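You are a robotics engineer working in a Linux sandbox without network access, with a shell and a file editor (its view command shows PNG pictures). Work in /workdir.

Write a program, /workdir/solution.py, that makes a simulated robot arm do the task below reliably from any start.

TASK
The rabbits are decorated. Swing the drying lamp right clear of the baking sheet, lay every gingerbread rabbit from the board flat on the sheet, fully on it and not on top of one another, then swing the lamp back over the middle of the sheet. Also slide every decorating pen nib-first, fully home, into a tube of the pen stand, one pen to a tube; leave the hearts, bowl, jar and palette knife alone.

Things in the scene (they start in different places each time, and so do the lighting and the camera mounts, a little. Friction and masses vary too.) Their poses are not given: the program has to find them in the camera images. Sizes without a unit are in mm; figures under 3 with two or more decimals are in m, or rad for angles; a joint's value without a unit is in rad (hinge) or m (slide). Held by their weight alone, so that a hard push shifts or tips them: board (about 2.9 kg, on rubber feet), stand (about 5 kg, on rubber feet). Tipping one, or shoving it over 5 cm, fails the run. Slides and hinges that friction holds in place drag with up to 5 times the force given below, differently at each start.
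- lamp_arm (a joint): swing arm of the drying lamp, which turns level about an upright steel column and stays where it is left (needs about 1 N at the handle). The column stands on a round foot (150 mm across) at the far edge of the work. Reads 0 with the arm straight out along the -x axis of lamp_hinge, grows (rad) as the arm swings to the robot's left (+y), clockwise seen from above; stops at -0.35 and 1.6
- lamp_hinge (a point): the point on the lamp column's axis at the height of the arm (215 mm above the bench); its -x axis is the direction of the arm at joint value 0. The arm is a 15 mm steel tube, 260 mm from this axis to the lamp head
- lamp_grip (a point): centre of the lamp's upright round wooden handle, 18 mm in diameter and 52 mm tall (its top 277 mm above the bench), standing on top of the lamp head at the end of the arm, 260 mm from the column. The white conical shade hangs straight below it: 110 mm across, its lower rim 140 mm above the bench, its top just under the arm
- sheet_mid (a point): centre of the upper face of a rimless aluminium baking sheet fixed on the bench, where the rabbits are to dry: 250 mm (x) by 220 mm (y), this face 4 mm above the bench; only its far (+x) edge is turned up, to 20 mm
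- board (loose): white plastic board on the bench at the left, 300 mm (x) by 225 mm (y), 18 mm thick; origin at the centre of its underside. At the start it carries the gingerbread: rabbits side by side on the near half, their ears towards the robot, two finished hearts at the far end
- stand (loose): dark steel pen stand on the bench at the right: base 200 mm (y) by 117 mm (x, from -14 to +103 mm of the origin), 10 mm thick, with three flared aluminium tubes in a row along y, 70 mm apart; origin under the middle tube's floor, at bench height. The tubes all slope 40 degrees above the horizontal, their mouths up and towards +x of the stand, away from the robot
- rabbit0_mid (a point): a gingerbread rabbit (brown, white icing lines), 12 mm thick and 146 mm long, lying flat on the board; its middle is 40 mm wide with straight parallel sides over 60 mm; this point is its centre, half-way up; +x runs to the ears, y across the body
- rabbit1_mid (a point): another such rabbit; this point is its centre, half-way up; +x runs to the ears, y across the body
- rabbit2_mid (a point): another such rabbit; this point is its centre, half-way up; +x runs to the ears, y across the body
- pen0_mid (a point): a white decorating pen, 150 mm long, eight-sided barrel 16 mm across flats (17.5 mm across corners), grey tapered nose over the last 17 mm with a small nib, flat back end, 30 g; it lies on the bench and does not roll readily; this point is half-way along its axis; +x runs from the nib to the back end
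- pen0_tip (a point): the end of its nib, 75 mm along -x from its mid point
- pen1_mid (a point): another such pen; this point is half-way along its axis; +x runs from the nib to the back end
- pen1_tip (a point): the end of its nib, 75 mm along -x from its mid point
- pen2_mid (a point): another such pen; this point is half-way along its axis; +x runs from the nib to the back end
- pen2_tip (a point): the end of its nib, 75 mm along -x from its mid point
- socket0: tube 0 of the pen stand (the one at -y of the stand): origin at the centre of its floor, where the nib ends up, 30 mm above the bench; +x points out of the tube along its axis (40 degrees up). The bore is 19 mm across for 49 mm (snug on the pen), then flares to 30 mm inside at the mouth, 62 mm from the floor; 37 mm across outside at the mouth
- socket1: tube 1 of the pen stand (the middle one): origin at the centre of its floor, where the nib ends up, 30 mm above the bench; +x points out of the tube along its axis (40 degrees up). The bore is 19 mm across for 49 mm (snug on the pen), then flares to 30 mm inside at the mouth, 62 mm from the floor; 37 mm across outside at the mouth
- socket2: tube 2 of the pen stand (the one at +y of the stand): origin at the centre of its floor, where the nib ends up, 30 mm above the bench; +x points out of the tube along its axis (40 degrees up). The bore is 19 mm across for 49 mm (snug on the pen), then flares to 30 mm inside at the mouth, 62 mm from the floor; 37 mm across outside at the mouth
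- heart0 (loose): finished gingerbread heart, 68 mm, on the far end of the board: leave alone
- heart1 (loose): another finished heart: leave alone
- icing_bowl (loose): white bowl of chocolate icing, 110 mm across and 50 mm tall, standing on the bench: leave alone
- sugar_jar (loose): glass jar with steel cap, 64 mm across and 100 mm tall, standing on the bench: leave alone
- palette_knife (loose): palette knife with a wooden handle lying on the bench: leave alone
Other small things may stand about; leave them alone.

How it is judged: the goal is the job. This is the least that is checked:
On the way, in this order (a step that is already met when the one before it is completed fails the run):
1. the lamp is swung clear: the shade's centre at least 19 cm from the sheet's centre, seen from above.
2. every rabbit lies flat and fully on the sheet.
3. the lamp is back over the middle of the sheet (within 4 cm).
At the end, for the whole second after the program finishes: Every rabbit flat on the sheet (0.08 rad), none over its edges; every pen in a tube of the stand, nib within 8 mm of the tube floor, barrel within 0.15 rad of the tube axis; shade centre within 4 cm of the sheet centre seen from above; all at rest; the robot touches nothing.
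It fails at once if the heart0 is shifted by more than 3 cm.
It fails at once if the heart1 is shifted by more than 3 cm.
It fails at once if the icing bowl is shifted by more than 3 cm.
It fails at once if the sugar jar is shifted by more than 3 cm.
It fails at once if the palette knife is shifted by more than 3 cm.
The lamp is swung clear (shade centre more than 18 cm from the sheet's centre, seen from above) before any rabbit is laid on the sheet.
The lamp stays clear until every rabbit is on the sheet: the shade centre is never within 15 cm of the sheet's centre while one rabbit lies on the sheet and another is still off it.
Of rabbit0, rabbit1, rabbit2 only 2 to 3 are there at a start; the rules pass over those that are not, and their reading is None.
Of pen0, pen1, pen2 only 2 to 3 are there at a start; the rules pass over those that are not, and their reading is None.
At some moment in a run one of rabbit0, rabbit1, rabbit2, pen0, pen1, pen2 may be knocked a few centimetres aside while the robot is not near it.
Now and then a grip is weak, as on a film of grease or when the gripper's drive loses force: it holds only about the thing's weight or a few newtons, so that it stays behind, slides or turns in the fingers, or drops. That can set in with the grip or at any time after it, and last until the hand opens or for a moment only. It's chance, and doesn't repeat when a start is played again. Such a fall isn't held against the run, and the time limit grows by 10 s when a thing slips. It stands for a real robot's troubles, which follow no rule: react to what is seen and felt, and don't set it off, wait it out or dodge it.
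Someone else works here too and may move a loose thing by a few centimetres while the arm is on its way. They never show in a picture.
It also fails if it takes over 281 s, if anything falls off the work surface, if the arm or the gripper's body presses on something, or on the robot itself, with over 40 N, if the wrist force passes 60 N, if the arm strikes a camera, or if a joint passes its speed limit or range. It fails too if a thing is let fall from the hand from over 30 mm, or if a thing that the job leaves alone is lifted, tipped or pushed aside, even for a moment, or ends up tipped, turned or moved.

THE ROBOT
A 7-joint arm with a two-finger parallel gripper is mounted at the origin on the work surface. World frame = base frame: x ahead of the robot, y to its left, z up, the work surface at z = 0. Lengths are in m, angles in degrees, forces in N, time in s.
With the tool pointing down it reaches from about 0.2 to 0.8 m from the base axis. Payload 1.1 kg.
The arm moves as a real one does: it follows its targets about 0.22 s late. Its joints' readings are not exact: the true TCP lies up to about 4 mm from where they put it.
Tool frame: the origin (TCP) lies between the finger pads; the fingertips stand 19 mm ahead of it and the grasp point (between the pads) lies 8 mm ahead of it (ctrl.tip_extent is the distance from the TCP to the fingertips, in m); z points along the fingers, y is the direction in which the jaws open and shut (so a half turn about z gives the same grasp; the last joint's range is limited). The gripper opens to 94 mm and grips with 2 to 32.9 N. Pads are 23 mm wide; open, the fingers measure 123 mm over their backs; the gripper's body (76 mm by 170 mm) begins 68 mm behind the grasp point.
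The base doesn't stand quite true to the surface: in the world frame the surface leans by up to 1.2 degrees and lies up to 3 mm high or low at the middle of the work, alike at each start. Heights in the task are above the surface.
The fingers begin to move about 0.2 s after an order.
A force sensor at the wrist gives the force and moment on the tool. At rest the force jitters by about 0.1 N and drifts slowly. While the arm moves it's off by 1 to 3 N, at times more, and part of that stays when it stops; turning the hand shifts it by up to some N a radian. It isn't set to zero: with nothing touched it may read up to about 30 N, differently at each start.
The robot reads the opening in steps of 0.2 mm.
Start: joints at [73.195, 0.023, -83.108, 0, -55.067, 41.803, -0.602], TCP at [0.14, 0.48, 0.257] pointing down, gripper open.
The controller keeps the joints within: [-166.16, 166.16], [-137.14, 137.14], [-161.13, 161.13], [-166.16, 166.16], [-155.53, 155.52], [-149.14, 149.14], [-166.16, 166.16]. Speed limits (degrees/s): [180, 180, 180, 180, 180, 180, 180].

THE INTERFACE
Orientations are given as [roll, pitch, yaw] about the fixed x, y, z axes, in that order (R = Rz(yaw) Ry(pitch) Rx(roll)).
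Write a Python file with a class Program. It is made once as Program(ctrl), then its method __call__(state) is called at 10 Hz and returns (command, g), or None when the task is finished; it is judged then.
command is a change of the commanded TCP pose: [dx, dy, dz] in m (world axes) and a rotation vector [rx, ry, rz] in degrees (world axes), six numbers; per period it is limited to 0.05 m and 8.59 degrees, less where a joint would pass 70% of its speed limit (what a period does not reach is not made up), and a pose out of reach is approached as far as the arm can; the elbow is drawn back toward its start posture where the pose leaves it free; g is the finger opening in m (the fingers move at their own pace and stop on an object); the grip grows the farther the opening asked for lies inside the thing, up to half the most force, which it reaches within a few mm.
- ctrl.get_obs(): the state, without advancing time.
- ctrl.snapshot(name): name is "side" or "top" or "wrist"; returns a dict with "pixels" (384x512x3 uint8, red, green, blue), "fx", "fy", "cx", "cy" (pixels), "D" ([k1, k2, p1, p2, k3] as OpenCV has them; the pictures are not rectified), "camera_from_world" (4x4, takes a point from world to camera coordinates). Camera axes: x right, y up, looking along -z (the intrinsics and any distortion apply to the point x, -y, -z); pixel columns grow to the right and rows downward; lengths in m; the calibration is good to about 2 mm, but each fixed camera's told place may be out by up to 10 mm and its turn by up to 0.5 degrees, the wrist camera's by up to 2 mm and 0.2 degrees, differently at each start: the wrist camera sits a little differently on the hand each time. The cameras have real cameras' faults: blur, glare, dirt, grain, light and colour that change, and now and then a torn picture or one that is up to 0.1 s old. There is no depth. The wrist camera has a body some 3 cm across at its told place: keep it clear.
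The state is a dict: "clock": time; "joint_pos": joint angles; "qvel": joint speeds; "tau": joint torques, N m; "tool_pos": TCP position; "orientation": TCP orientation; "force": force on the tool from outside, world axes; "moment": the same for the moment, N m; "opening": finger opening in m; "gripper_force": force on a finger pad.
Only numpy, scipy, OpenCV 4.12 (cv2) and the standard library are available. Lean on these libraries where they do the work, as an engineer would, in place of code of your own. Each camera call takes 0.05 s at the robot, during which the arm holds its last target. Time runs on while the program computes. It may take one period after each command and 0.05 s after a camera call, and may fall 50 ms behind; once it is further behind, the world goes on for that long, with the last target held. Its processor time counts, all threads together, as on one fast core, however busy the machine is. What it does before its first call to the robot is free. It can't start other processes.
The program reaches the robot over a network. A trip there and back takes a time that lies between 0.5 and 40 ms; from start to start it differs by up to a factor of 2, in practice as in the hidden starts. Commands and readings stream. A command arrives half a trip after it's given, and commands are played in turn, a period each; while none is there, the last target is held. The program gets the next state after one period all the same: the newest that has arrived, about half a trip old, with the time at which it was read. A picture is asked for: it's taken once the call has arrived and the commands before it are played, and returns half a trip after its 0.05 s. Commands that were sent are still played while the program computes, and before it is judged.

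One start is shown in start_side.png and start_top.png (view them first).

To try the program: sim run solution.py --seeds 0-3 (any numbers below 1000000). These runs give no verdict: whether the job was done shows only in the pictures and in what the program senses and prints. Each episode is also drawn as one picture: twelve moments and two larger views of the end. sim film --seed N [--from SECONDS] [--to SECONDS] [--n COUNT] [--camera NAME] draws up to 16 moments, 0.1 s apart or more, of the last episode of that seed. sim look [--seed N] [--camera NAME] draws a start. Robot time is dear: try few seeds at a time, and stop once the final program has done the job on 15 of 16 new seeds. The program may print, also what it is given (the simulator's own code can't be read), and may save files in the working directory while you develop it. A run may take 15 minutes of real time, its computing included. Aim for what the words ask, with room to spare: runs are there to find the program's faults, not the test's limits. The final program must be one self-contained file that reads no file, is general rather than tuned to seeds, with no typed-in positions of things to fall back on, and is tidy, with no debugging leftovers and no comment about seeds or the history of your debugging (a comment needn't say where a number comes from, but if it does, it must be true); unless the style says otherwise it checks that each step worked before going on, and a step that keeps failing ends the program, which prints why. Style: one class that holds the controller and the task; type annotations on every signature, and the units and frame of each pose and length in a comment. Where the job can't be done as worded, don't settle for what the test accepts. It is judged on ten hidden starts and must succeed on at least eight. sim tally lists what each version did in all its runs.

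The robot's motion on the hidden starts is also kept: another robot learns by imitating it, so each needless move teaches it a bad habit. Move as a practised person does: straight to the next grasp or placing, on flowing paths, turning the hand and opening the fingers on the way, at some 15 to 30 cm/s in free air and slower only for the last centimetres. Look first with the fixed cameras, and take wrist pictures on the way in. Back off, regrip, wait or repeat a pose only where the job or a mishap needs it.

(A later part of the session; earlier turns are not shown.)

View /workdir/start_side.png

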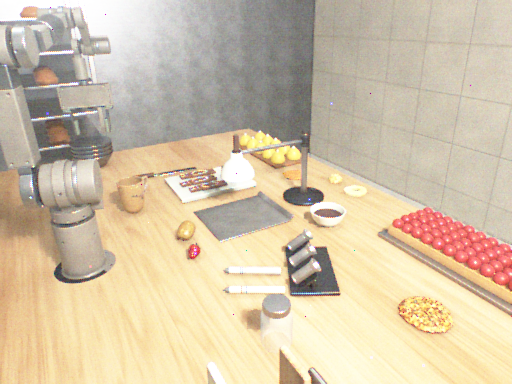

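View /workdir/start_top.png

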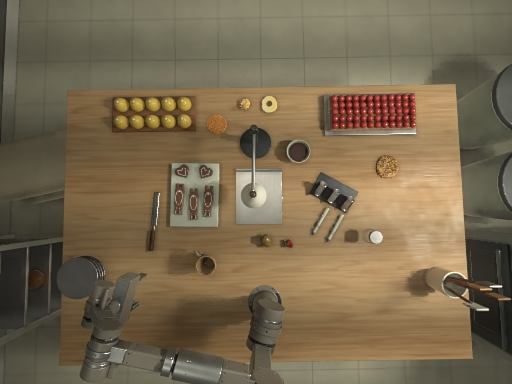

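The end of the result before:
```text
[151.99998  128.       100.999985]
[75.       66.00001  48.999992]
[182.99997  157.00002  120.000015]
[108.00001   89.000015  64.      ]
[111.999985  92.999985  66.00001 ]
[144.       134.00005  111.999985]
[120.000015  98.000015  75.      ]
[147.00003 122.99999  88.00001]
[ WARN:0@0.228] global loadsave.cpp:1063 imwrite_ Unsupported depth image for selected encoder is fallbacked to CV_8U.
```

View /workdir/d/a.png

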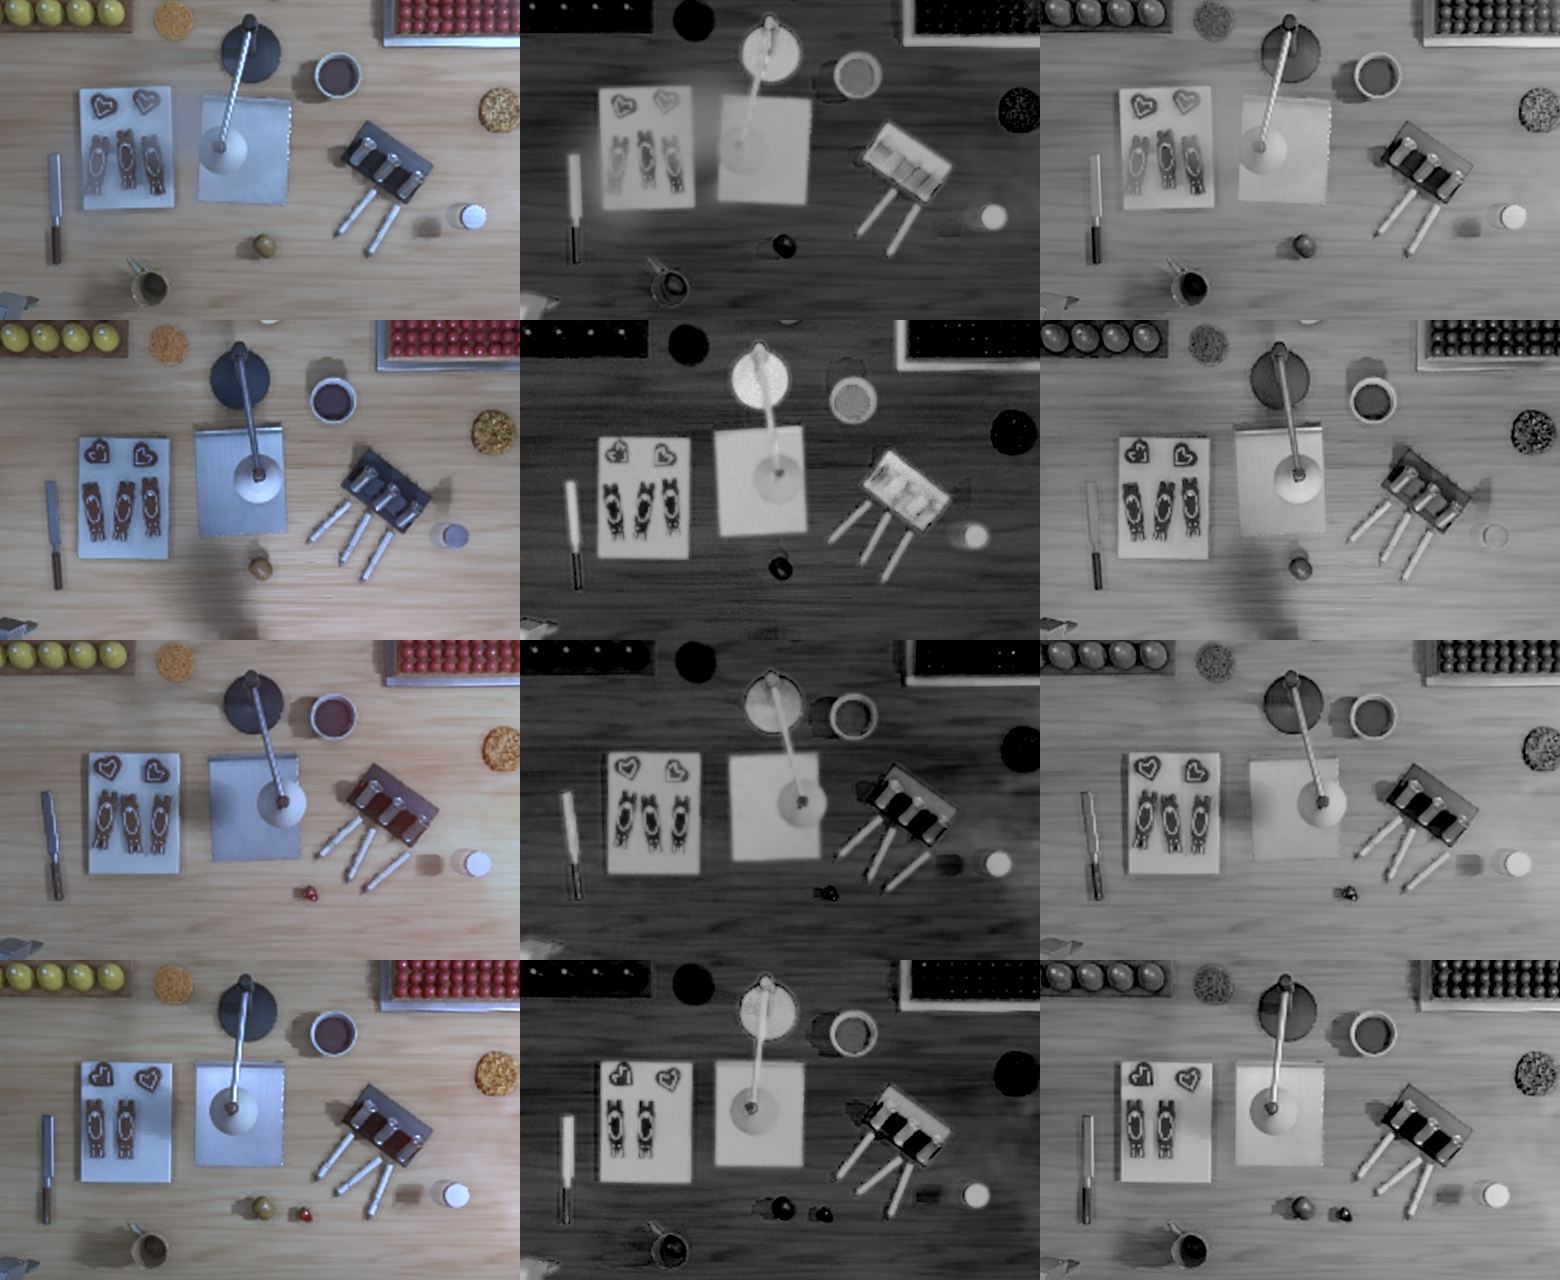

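```bash
cd /workdir; cat > exp.py <<'E'
import numpy as np, pickle
from scipy.spatial.transform import Rotation as Ro
def rot(h,p):
    c,s=np.cos(h),np.sin(h);z=np.array([np.sin(p)*c,np.sin(p)*s,-np.cos(p)]);y=np.array([-s,c,0])
    return np.stack([np.cross(y,z),y,z],1)
class Program:
    def __init__(s, ctrl):
        s.c=ctrl;s.log=[];s.pics=[];s.gen=None;s.g=0.094
    def __call__(s, st):
        s.st=st
        if s.gen is None:
            s.p=np.array([*st['tool_pos'],np.radians(st['orientation'][2]+180),0]);s.gen=s.run()
        s.log.append((st,s.p.copy(),s.g))
        try:q=next(s.gen)
        except StopIteration:
            pickle.dump((s.log,s.pics),open('d/exp.pkl','wb'));return None
        d=np.r_[q[:3]-s.p[:3],Ro.from_matrix(rot(*q[3:])@rot(*s.p[3:]).T).as_rotvec(degrees=True)]
        s.p=q.copy();return d,s.g
    def go(s,q,v=0.2,wait=6,snap=False):
        q=np.array(q,float);a=s.p.copy();n=int(max(np.linalg.norm(q[:3]-a[:3])/v,abs(q[3:]-a[3:]).max()/0.7)*15)+2
        for i in range(1,n+1):
            t=i/n;yield a+(q-a)*(3*t*t-2*t**3)
            if snap and i%3==0:s.snap('mv')
        for i in range(wait):yield q
        print(np.round(q,3),np.round((s.st['tool_pos']-q[:3])*1000,1),s.st['joint_pos'].round(1),s.st['force'].round(1))
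    def snap(s,n,c='wrist'):
        s.pics.append((n,s.c.snapshot(c),s.st,s.c.get_obs()))
    def touch(s,x,y,h,z0):
        yield from s.go([x,y,z0,h,0]);f0=s.st['force'].copy()
        for i in range(60):
            if s.st['force'][2]-f0[2]>8:break
            yield s.p+[0,0,-.0006,0,0]
            if s.st['force'][2]-f0[2]>.5:print('   ',round(s.p[2],4),s.st['tool_pos'][2].round(4),(s.st['force']-f0).round(1))
        yield from s.go([x,y,.12,h,0],wait=0)
    def run(s):
        s.snap('top','top')
        yield from s.go([.3,.25,.36,.3,0.3],snap=True);s.snap('far')
        yield from s.go([.47,.06,.36,0,0]);s.snap('lamp')
        yield from s.go([.50,.06,.32,0,0]);s.snap('lamp2')
        yield from s.go([.68,.27,.32,-1.0,0]);s.snap('reach')
        yield from s.go([.74,.29,.25,-1.2,0]);s.snap('reach')
        yield from s.go([.46,.36,.2,0,0]);s.snap('rab')
        yield from s.go([.47,.34,.12,0,0]);s.snap('rab')
        s.g=.05
        yield from s.go([.48,.34,.08,0,0]);s.snap('rab')
        s.g=0
        yield from s.touch(.42,.27,0,.05)
        yield from s.go([.34,.25,.12,0,0],wait=0)
        yield from s.go([.36,.05,.12,0,0]);s.snap('sheet')
        yield from s.touch(.37,.05,0,.032)
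        s.g=.04
        yield from s.go([.36,-.24,.2,-.55,0]);s.snap('pen')
        yield from s.go([.36,-.24,.12,-.55,0]);s.snap('pen')
        yield from s.go([.36,-.24,.12,-.55,0.2]);s.snap('pen')
        yield from s.go([.45,-.32,.2,-.55,0]);s.snap('stand')
        yield from s.go([.50,-.35,.2,-.55,0.35]);s.snap('stand')
        yield from s.go([.55,-.38,.16,-.55,0.7]);s.snap('stand');s.snap('side','side');s.snap('top','top')
        s.g=0
        yield from s.go([.55,-.48,.16,-.55,0],wait=0)
        yield from s.touch(.52,-.53,-.55,.035)
E
sim run exp.py --seeds 3
cat > v3.py <<'E'
import pickle,cv2,numpy as np
log,pics=pickle.load(open('d/exp.pkl','rb'))
im=[p[1]['pixels'][...,::-1] for p in pics if p[0]!='mv'][1:]
while len(im)%4:im.append(im[0]*0)
cv2.imwrite('d/a.png',np.vstack([np.hstack(im[i:i+4]) for i in range(0,len(im),4)]))
E
python3 v3.py
```

View /workdir/d/a.png

```text
seed 3: ran (48.62 s)
  peaks (forces smoothed over 0.04 s; joint_speed as a share of its limit): {'wrist_N': 16.42, 'joint_speed': 0.28}; upsets: ['pen2 knocked at 36.7 s']
  printed:
    [0.3  0.25 0.36 0.3  0.3 ] [0.  0.3 0.4] [ 47.7 -30.  -96.3  -8.7 -63.5  35.3  28. ] [ 2.3 -1.   0.3]
    [0.47 0.06 0.36 0.   0.  ] [-0.   0.5  1. ] [  6.7  -3.1 -73.5  -0.  -59.2  50.3   6.7] [ 2.3 -1.3  0.1]
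    [0.5  0.06 0.32 0.   0.  ] [0.1 0.4 1.4] [  6.3   0.8 -74.8  -0.  -56.5  47.9   6.3] [ 2.3 -1.5  0.1]
    [ 0.68  0.27  0.32 -1.    0.  ] [0.4 0.3 1.6] [ 21.3  41.8 -28.7  -0.  -35.7  73.7  78.5] [ 1.3 -2.1 -0.2]
    [ 0.74  0.29  0.25 -1.2   0.  ] [-0.5  3.   2.5] [ 21.2  55.6 -18.6  -0.  -24.9  80.8  89.8] [ 1.1 -2.   0.2]
    [0.46 0.36 0.2  0.   0.  ] [-0.2  0.1  0.3] [ 37.5  13.8 -76.4  -0.  -45.4  44.5  37.6] [ 2.7 -1.4  0.1]
    [0.47 0.34 0.12 0.   0.  ] [1.  1.1 1.3] [ 35.4  16.2 -82.8   0.  -43.9  36.9  35.4] [ 2.5 -1.2  0.2]
    [0.48 0.34 0.08 0.   0.  ] [0.2 0.4 0.9] [ 34.8  19.7 -83.6  -0.  -42.5  34.1  34.8] [ 2.5 -1.4  0.1]
    [0.42 0.27 0.05 0.   0.  ] [0.3 0.5 0.7] [  32.2    8.3 -100.2   -0.   -45.5   25.9   32.2] [ 2.7 -1.3  0. ]
        0.0428 0.0454 [-0.5 -0.1  1.8]
        0.0422 0.0453 [-1.6 -0.8  7.5]
        0.0416 0.0453 [-2.4 -1.  10.6]
    [0.42 0.27 0.12 0.   0.  ] [  0.5   0.6 -22.8] [ 32.2   5.2 -97.5  -0.  -48.2  29.1  32.2] [ 2.1 -0.5  0.4]
    [0.34 0.25 0.12 0.   0.  ] [21.3  3.3  3.3] [  34.3   -5.8 -104.8    0.   -52.9   28.    34.7] [ 3.  -0.5 -0.1]
    [0.36 0.05 0.12 0.   0.  ] [0.1 0.8 0.8] [   7.2  -19.2 -115.8    0.   -58.2   25.1    7.1] [ 2.5 -0.9 -0. ]
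    [0.37  0.05  0.032 0.    0.   ] [0.3 0.7 1.2] [   6.9  -11.  -120.9    0.   -51.2   18.9    6.9] [ 2.4 -1.1  0.2]
        0.0182 0.0207 [-1.2 -0.1  6.6]
        0.0176 0.0207 [-2.3 -0.2 11. ]
    [0.37 0.05 0.12 0.   0.  ] [  1.    0.3 -18.9] [   6.9  -16.3 -116.2   -0.   -55.9   24.1    6.9] [ 2.8 -1.6  0. ]
    [ 0.36 -0.24  0.2  -0.55  0.  ] [0.  0.4 0.8] [-34.3 -10.2 -98.9  -0.  -57.1  34.1  -2.8] [ 2.  -1.6  0.1]
    [ 0.36 -0.24  0.12 -0.55  0.  ] [0.4 0.5 1.2] [ -34.3   -7.1 -106.2    0.   -53.3   27.7   -2.8] [ 2.3 -1.7  0.1]
    [ 0.36 -0.24  0.12 -0.55  0.2 ] [0.1 0.3 0.5] [ -34.9  -18.  -116.3    0.7  -51.8   18.5   -3.6] [ 1.8 -1.7  0.4]
    [ 0.45 -0.32  0.2  -0.55  0.  ] [0.3 0.6 0.9] [-35.9   9.1 -80.9   0.1 -49.8  40.1  -4.4] [ 2.2 -1.7  0.2]
    [ 0.5  -0.35  0.2  -0.55  0.35] [0.  0.2 0.8] [-36.5   1.7 -91.8   1.8 -42.8  23.8  -5.4] [ 1.9 -1.7  0.7]
    [ 0.55 -0.38  0.16 -0.55  0.7 ] [0.4 0.2 3.1] [ -37.2   -0.3 -105.7    6.5  -31.3    3.3   -9.7] [ 1.9 -1.7  0.9]
    [ 0.55 -0.48  0.16 -0.55  0.  ] [ 2.   7.6 -1.7] [-41.3  37.2 -52.4   0.8 -38.9  48.8  -9.8] [ 1.9 -1.5  0.7]
    [ 0.52  -0.53   0.035 -0.55   0.   ] [0.4 0.3 1.3] [-45.9  47.4 -52.4  -0.  -34.2  45.9 -14.4] [ 2.3 -1.6  0.4]
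        0.0248 0.0273 [-0.8  0.5  2.3]
        0.0242 0.0272 [-1.   0.8  3.7]
        0.0236 0.0272 [-1.8  1.6  6.5]
        0.023 0.0272 [-2.7  2.5  8.3]
    [ 0.52 -0.53  0.12 -0.55  0.  ] [  0.6  -0.1 -17.8] [-45.9  44.5 -48.9  -0.  -36.3  50.2 -14.4] [ 1.9 -1.5  0.3]
seed 3 drawn, picture: /workdir/pics/film_9_3.png
1 run
```

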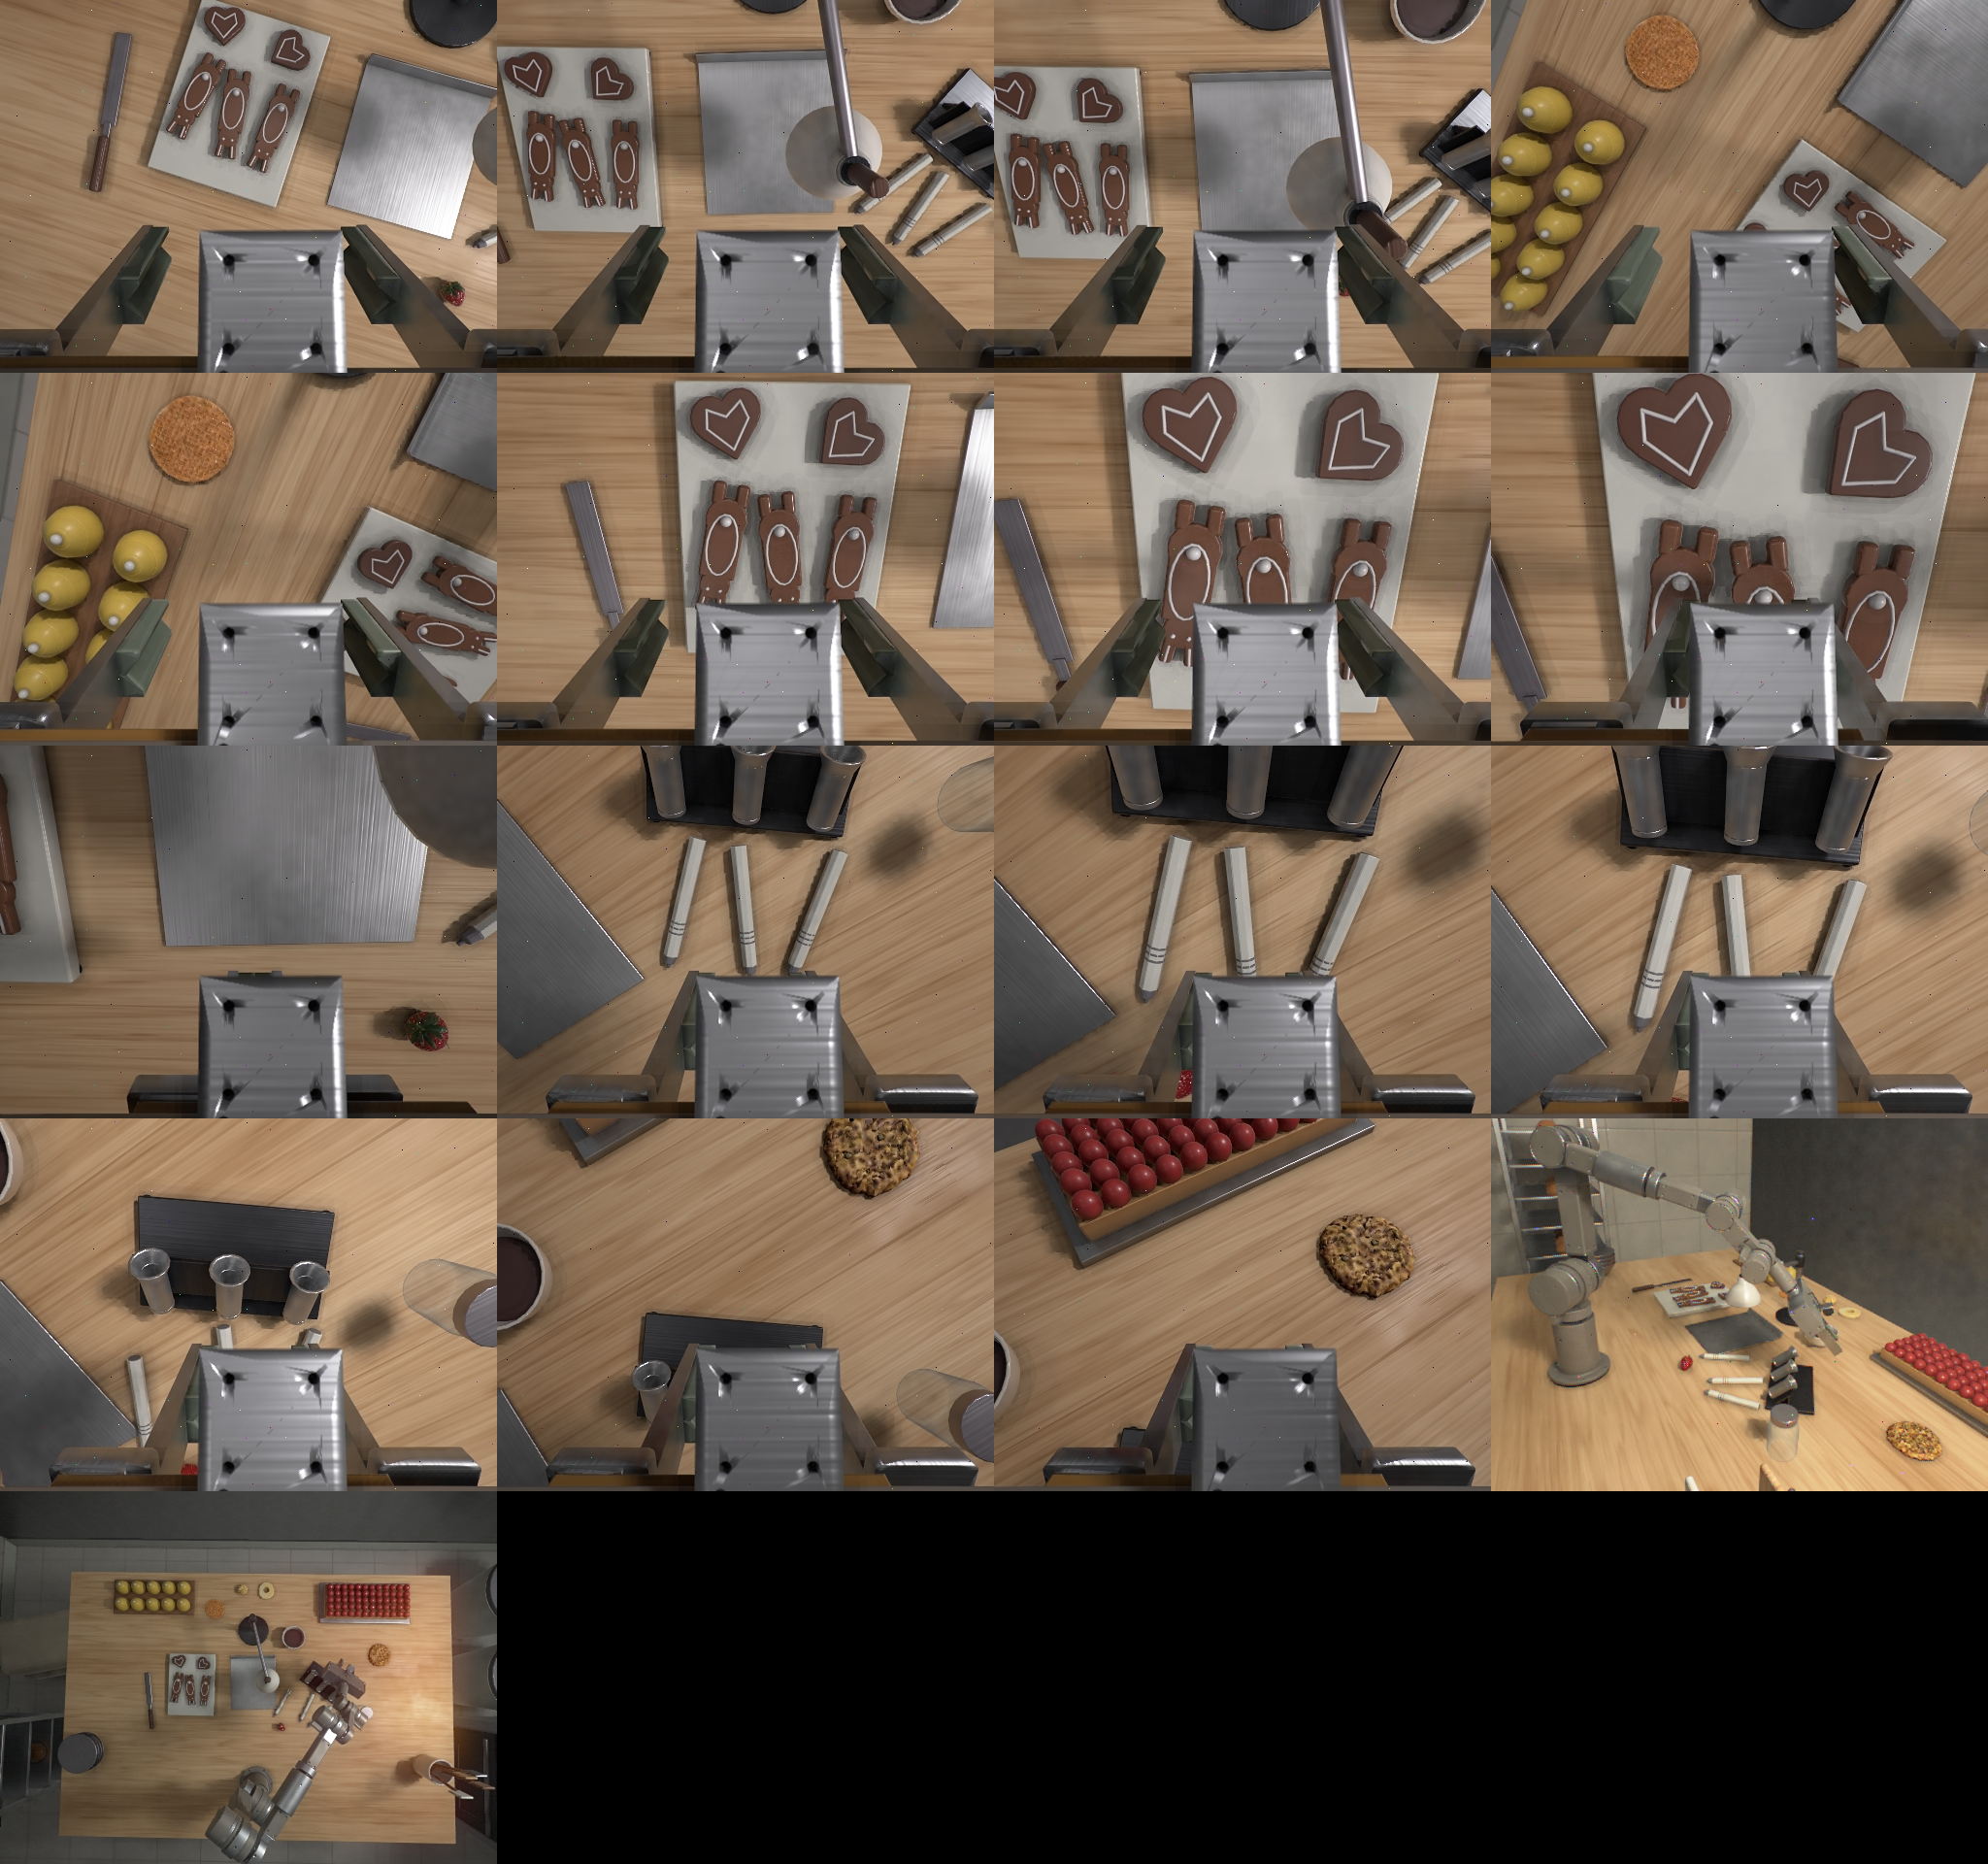

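```bash
cd /workdir; cat > u.py <<'E'
import pickle,cv2,numpy as np
def proj(s,P):
    T=s['camera_from_world'];q=P@T[:3,:3].T+T[:3,3]
    x=q[...,0]/-q[...,2];y=q[...,1]/q[...,2]
    k1,k2,p1,p2,k3=s['D'];r=x*x+y*y;f=1+r*(k1+r*(k2+r*k3))
    x,y=x*f+2*p1*x*y+p2*(r+2*x*x),y*f+p1*(r+2*y*y)+2*p2*x*y
    return np.stack([x*s['fx']+s['cx'],y*s['fy']+s['cy']],-1)
def ortho(s,c,z,h,half,res):
    a=np.arange(half,-half,-res);X,Y=np.meshgrid(a,a,indexing='ij')
    P=np.stack([c[0]+X*np.cos(h)-Y*np.sin(h),c[1]+X*np.sin(h)+Y*np.cos(h),z+0*X],-1)
    uv=proj(s,P).astype(np.float32)
    return cv2.remap(s['pixels'],uv[...,0],uv[...,1],cv2.INTER_CUBIC)[...,::-1]
E
cat > v4.py <<'E'
from u import *
log,pics=pickle.load(open('d/exp.pkl','rb'))
P=[p for p in pics if p[0]!='mv'][1:]
a=ortho(P[5][1],(.45,.32),.027,0,.1,.00025)
b=ortho(P[9][1],(.33,-.27),.012,-.55,.1,.00025)
z=lambda k,x,y,w:cv2.resize(P[k][1]['pixels'][y:y+w,x:x+w,::-1],(800,800),interpolation=cv2.INTER_CUBIC)
cv2.imwrite('d/a.png',np.vstack([np.hstack([a,b]),np.hstack([z(12,115,30,250),z(11,110,0,320)])]))
# lag
t=np.array([l[0]['clock'] for l in log]);p=np.array([l[0]['tool_pos'] for l in log]);c=np.array([l[1][:3] for l in log])
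np.set_printoptions(precision=4,suppress=True,linewidth=150)
for i in range(45):print(round(t[i],3),c[i],p[i],log[i][0]['force'].round(1))
for q in pics[1:8]:
    print(q[0],q[2]['clock'],q[3]['clock'],q[3]['tool_pos'],np.linalg.inv(q[1]['camera_from_world'])[:3,3])
for l0,l1 in zip(log,log[1:]):
    if abs(l0[0]['opening']-l1[0]['opening'])>1e-4 or l0[2]!=l1[2]:print(round(l1[0]['clock'],2),l1[2],l1[0]['opening'],l1[0]['gripper_force'])
from scipy.spatial.transform import Rotation as Ro
st=P[0][3];T=np.eye(4);T[:3,:3]=Ro.from_euler('xyz',st['orientation'],degrees=True).as_matrix();T[:3,3]=st['tool_pos']
print(np.linalg.inv(P[0][1]['camera_from_world']@T))
E
python3 v4.py
```

View /workdir/d/a.png

View /workdir/pics/film_9_3.png

```text
0.0 [0.1394 0.4797 0.2567] [0.1394 0.4797 0.2567] [ 2.2 -0.   0.2]
0.167 [0.1402 0.4786 0.2572] [0.1394 0.4797 0.2567] [ 2.1 -0.   0.2]
0.267 [0.1425 0.4752 0.2587] [0.1394 0.4797 0.2567] [2.2 0.1 0.1]
0.367 [0.1463 0.4699 0.2611] [0.1394 0.4798 0.2573] [ 1.9  0.1 -0.2]
0.55 [0.1513 0.4627 0.2643] [0.1431 0.4747 0.2608] [2.3 0.2 0.6]
0.65 [0.1574 0.454  0.2683] [0.1459 0.4708 0.2624] [2.2 0.4 0.2]
0.75 [0.1645 0.4438 0.2728] [0.15   0.4648 0.2647] [2.1 0.2 0.2]
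0.925 [0.1724 0.4325 0.2779] [0.1589 0.4514 0.2712] [ 2.1 -0.1  0.1]
1.025 [0.181  0.4202 0.2835] [0.164  0.4448 0.2741] [1.8 0.9 0. ]
1.125 [0.1902 0.4071 0.2894] [0.1707 0.4355 0.2777] [ 2.3  0.  -0.9]
1.308 [0.1998 0.3933 0.2955] [0.1843 0.4162 0.2869] [ 2.7 -0.6  0.4]
1.408 [0.2097 0.3792 0.3019] [0.1901 0.408  0.2905] [ 2.7 -0.3 -0.4]
1.508 [0.2197 0.3649 0.3083] [0.1978 0.3971 0.2948] [ 1.7 -0.7 -1. ]
1.692 [0.2297 0.3505 0.3148] [0.2132 0.3751 0.3052] [ 3.7 -0.1  1.3]
1.792 [0.2396 0.3364 0.3211] [0.2195 0.3662 0.3092] [ 2.8 -1.   0.4]
1.892 [0.2492 0.3227 0.3273] [0.2275 0.3547 0.3138] [ 3.  -1.  -1.6]
2.075 [0.2584 0.3096 0.3332] [0.2431 0.3326 0.3244] [ 1.7 -0.6  0.7]
2.175 [0.267  0.2972 0.3388] [0.249  0.324  0.3281] [ 2.   0.1 -0.5]
2.275 [0.2749 0.2859 0.3439] [0.2563 0.3136 0.3323] [ 3.5 -0.  -0.1]
2.458 [0.282  0.2758 0.3484] [0.2698 0.2944 0.3413] [ 2.  -1.1  1.4]
2.558 [0.2881 0.267  0.3523] [0.2746 0.2873 0.3444] [ 1.9 -0.6  0.5]
2.658 [0.2931 0.2599 0.3556] [0.2802 0.2793 0.3477] [ 3.3 -0.6 -0.9]
2.833 [0.2968 0.2545 0.358 ] [0.2893 0.2662 0.3538] [ 2.7 -0.9  0.7]
2.933 [0.2992 0.2512 0.3595] [0.2925 0.2615 0.3559] [ 2.2 -1.   0. ]
3.033 [0.3  0.25 0.36] [0.2956 0.2571 0.3577] [ 2.2 -1.4 -0. ]
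3.217 [0.3  0.25 0.36] [0.299  0.252  0.3598] [ 2.4 -1.5  0.5]
3.317 [0.3  0.25 0.36] [0.2996 0.251  0.3602] [ 2.6 -1.2  0.4]
3.417 [0.3  0.25 0.36] [0.2999 0.2506 0.3603] [ 2.3 -0.9  0.3]
3.517 [0.3  0.25 0.36] [0.3    0.2505 0.3604] [ 2.3 -1.   0.3]
3.617 [0.3  0.25 0.36] [0.3    0.2504 0.3604] [ 2.4 -1.   0.2]
3.717 [0.3  0.25 0.36] [0.3    0.2503 0.3604] [ 2.3 -1.   0.3]
3.892 [0.3011 0.2487 0.36  ] [0.3001 0.2503 0.3604] [ 2.3 -0.9  0.3]
3.992 [0.3043 0.2452 0.36  ] [0.3004 0.2499 0.3604] [ 2.4 -1.   0.3]
4.092 [0.3094 0.2395 0.36  ] [0.302  0.2478 0.3604] [ 2.2 -0.7  0.6]
4.192 [0.3162 0.2319 0.36  ] [0.3053 0.2435 0.3604] [ 2.7 -0.7 -0.1]
4.292 [0.3243 0.2228 0.36  ] [0.3087 0.2392 0.361 ] [ 2.9 -0.9  0.7]
4.392 [0.3337 0.2123 0.36  ] [0.3148 0.2331 0.3612] [ 2.1 -1.   0.4]
4.492 [0.3441 0.2007 0.36  ] [0.3221 0.2248 0.361 ] [ 2.2 -0.2  0.4]
4.592 [0.3552 0.1883 0.36  ] [0.3305 0.2149 0.3608] [ 2.8 -0.7  0.7]
4.692 [0.3669 0.1752 0.36  ] [0.3398 0.2038 0.3606] [ 2.7 -0.9  0.8]
4.792 [0.3789 0.1618 0.36  ] [0.3496 0.1915 0.3602] [ 2.6 -1.3 -0.5]
4.892 [0.3911 0.1482 0.36  ] [0.3606 0.1789 0.3602] [ 2.4  0.3 -0.2]
4.992 [0.4031 0.1348 0.36  ] [0.3722 0.166  0.3603] [ 1.8 -1.2 -0.1]
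5.092 [0.4148 0.1217 0.36  ] [0.3841 0.1528 0.3603] [ 2.2 -2.   0.2]
5.192 [0.4259 0.1093 0.36  ] [0.3959 0.1395 0.3604] [ 2.3 -1.2  0.8]
mv 0.3667 0.45 [0.1407 0.4788 0.259 ] [0.1578 0.5566 0.3906]
mv 0.75 0.825 [0.1539 0.4591 0.2672] [0.1739 0.5356 0.3999]
mv 1.125 1.2083 [0.1771 0.4264 0.2819] [0.2019 0.4974 0.4161]
mv 1.5083 1.5917 [0.2052 0.3866 0.2996] [0.2319 0.4525 0.4347]
mv 1.8917 1.975 [0.2351 0.344  0.3188] [0.2683 0.3923 0.4592]
mv 2.275 2.3583 [0.263  0.3041 0.3366] [0.2967 0.34   0.4803]
mv 2.6583 2.7333 [0.2846 0.2731 0.3506] [0.3163 0.3013 0.496 ]
17.28 0.05 0.094068 0.0
17.48 0.05 0.08562600000000001 0.0
17.58 0.05 0.066933 0.0
17.68 0.05 0.052461 0.0
17.78 0.05 0.05025 0.0
17.88 0.05 0.050049 0.0
18.46 0 0.050049 0.0
18.66 0 0.041808 0.0
18.76 0 0.022914 0.0
18.86 0 0.004623 0.0
18.96 0 0.000603 0.0
19.06 0 0.000402 0.0
29.94 0.04 0.000402 0.0
30.14 0.04 0.008643 0.0
30.24 0.04 0.027537000000000002 0.0
30.34 0.04 0.038391 0.0
30.44 0.04 0.039798 0.0
30.54 0.04 0.039999 0.0
40.99 0 0.039999 0.0
41.19 0 0.031758 0.0
41.29 0 0.012864 0.0
41.39 0 0.001608 0.0
41.49 0 0.000402 0.0
[[-0.0005 -0.9565 -0.2916 -0.0791]
 [-1.      0.0004  0.0005  0.0043]
 [-0.0003  0.2916 -0.9565 -0.1326]
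 [ 0.      0.      0.      1.    ]]
```

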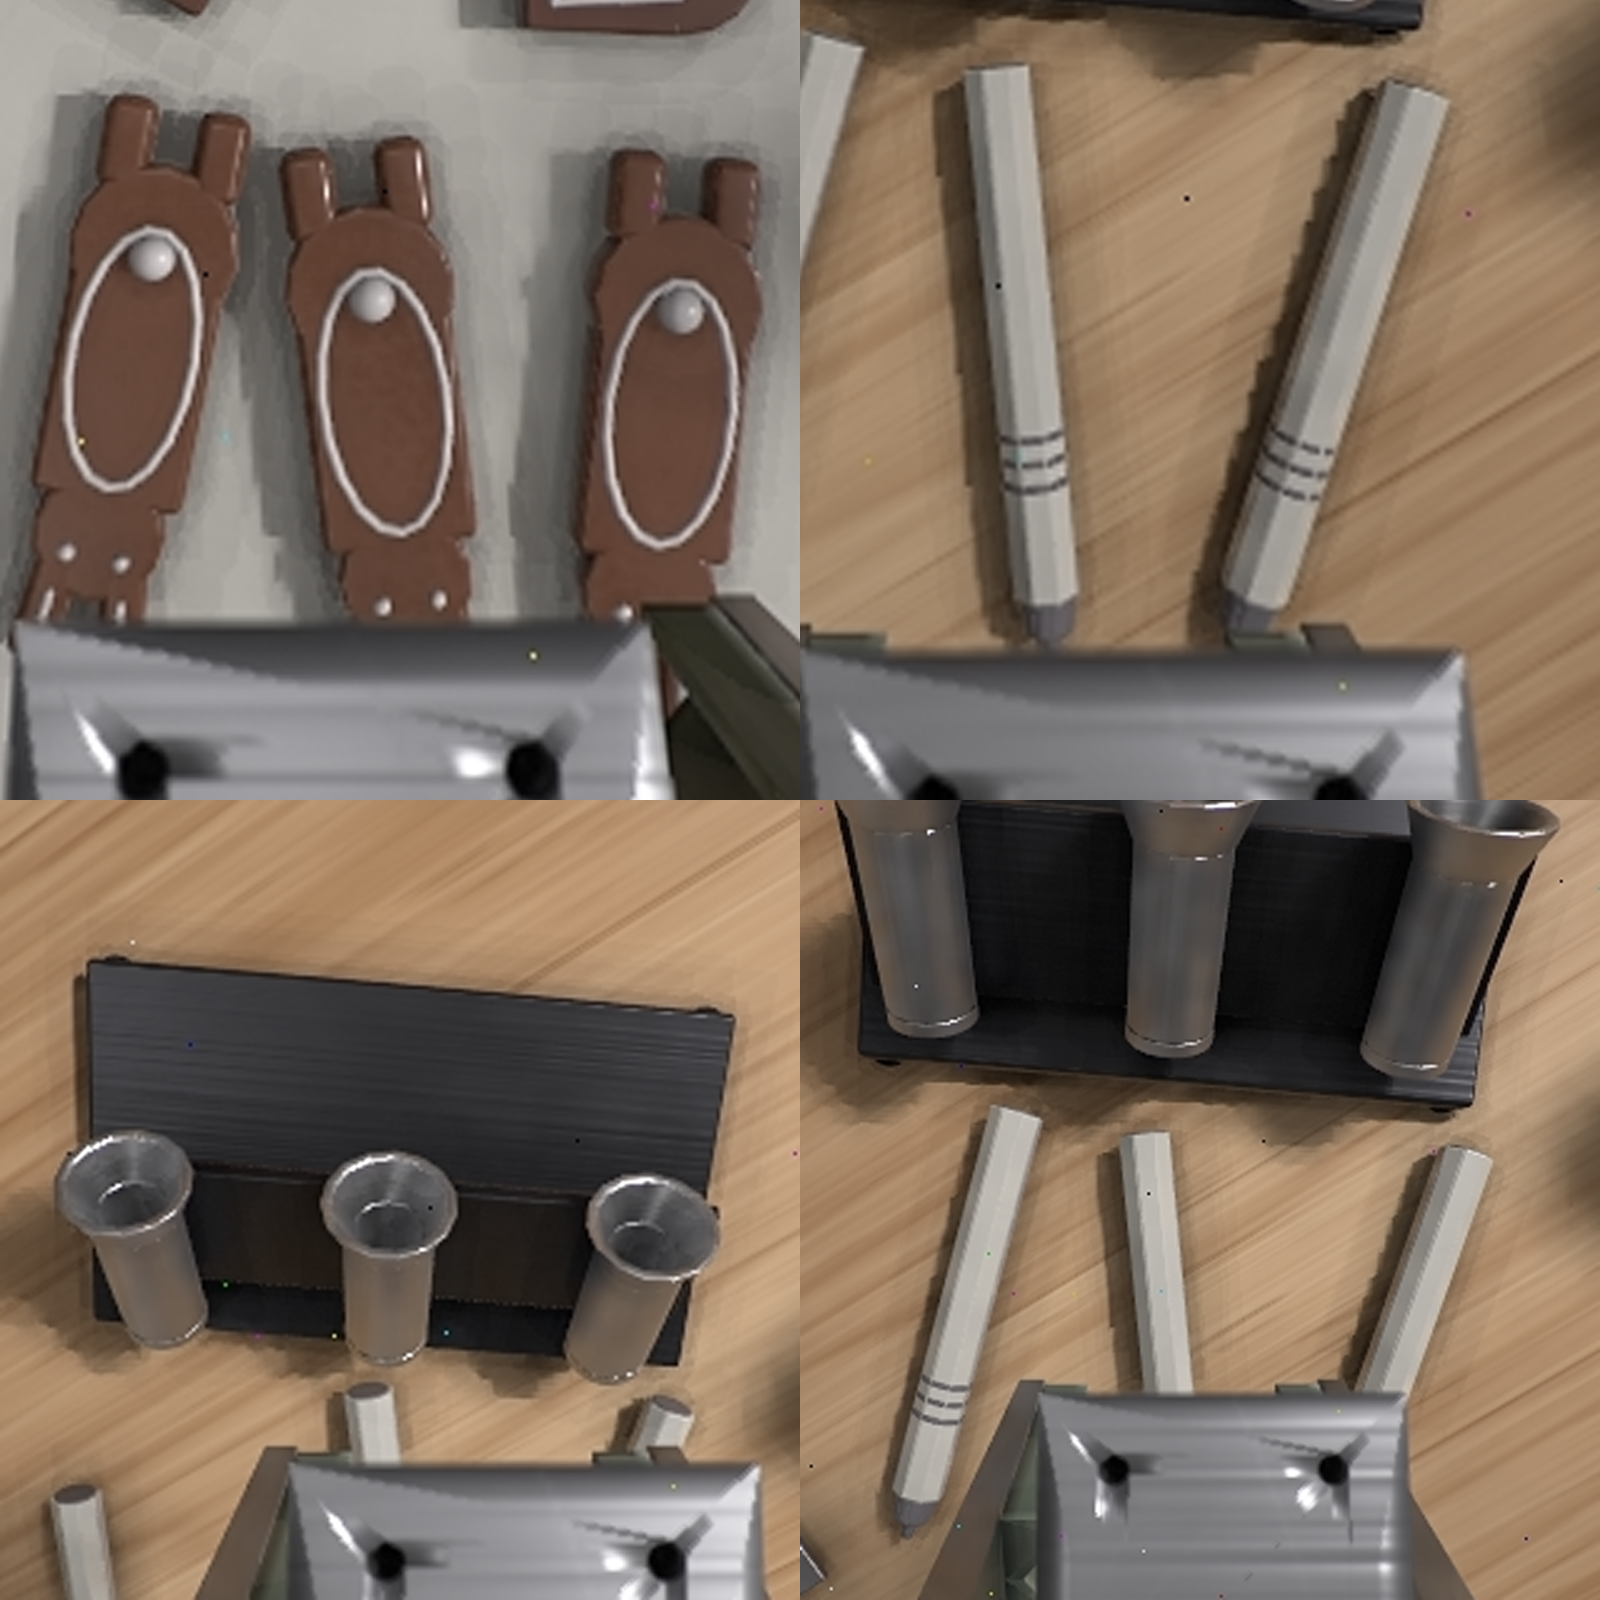

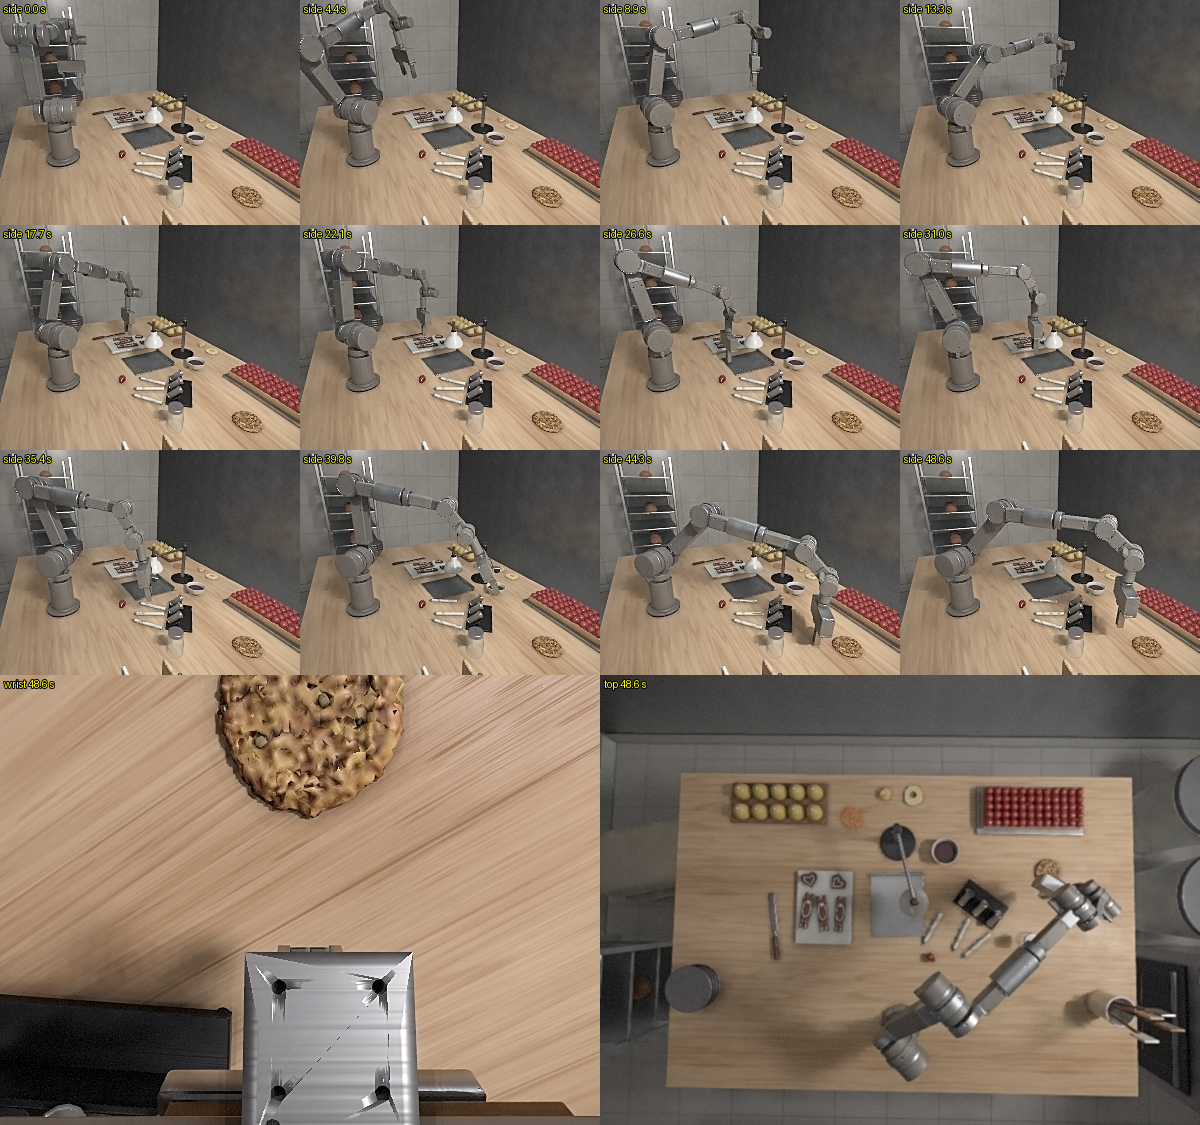

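```bash
cd /workdir; cat > v5.py <<'E'
from u import *
log,pics=pickle.load(open('d/exp.pkl','rb'))
P=[p for p in pics if p[0]!='mv'][1:]
a=ortho(P[2][1],(.445,.245),.027,-0.03,.1,.00025)
b=ortho(P[6][1],(.445,.385),.027,-0.15,.1,.00025)
z=lambda k,x,y,w:cv2.resize(P[k][1]['pixels'][y:y+w,x:x+w,::-1],(800,800),interpolation=cv2.INTER_CUBIC)
for im in (a,b):
    for k in range(0,800,40):
        cv2.line(im,(k,0),(k,10),(255,0,0));cv2.line(im,(0,k),(10,k),(255,0,0))
cv2.imwrite('d/a.png',np.vstack([np.hstack([a,b]),np.hstack([z(1,200,0,260),z(2,200,0,290)])]))
E
python3 v5.py
```

View /workdir/d/a.png

```text
Traceback (most recent call last):
  File "/workdir/v5.py", line 9, in <module>
    cv2.line(im,(k,0),(k,10),(255,0,0));cv2.line(im,(0,k),(10,k),(255,0,0))
    ~~~~~~~~^^^^^^^^^^^^^^^^^^^^^^^^^^^
cv2.error: OpenCV(4.12.0) :-1: error: (-5:Bad argument) in function 'line'
> Overload resolution failed:
>  - Layout of the output array img is incompatible with cv::Mat
>  - Expected Ptr<cv::UMat> for argument 'img'
```

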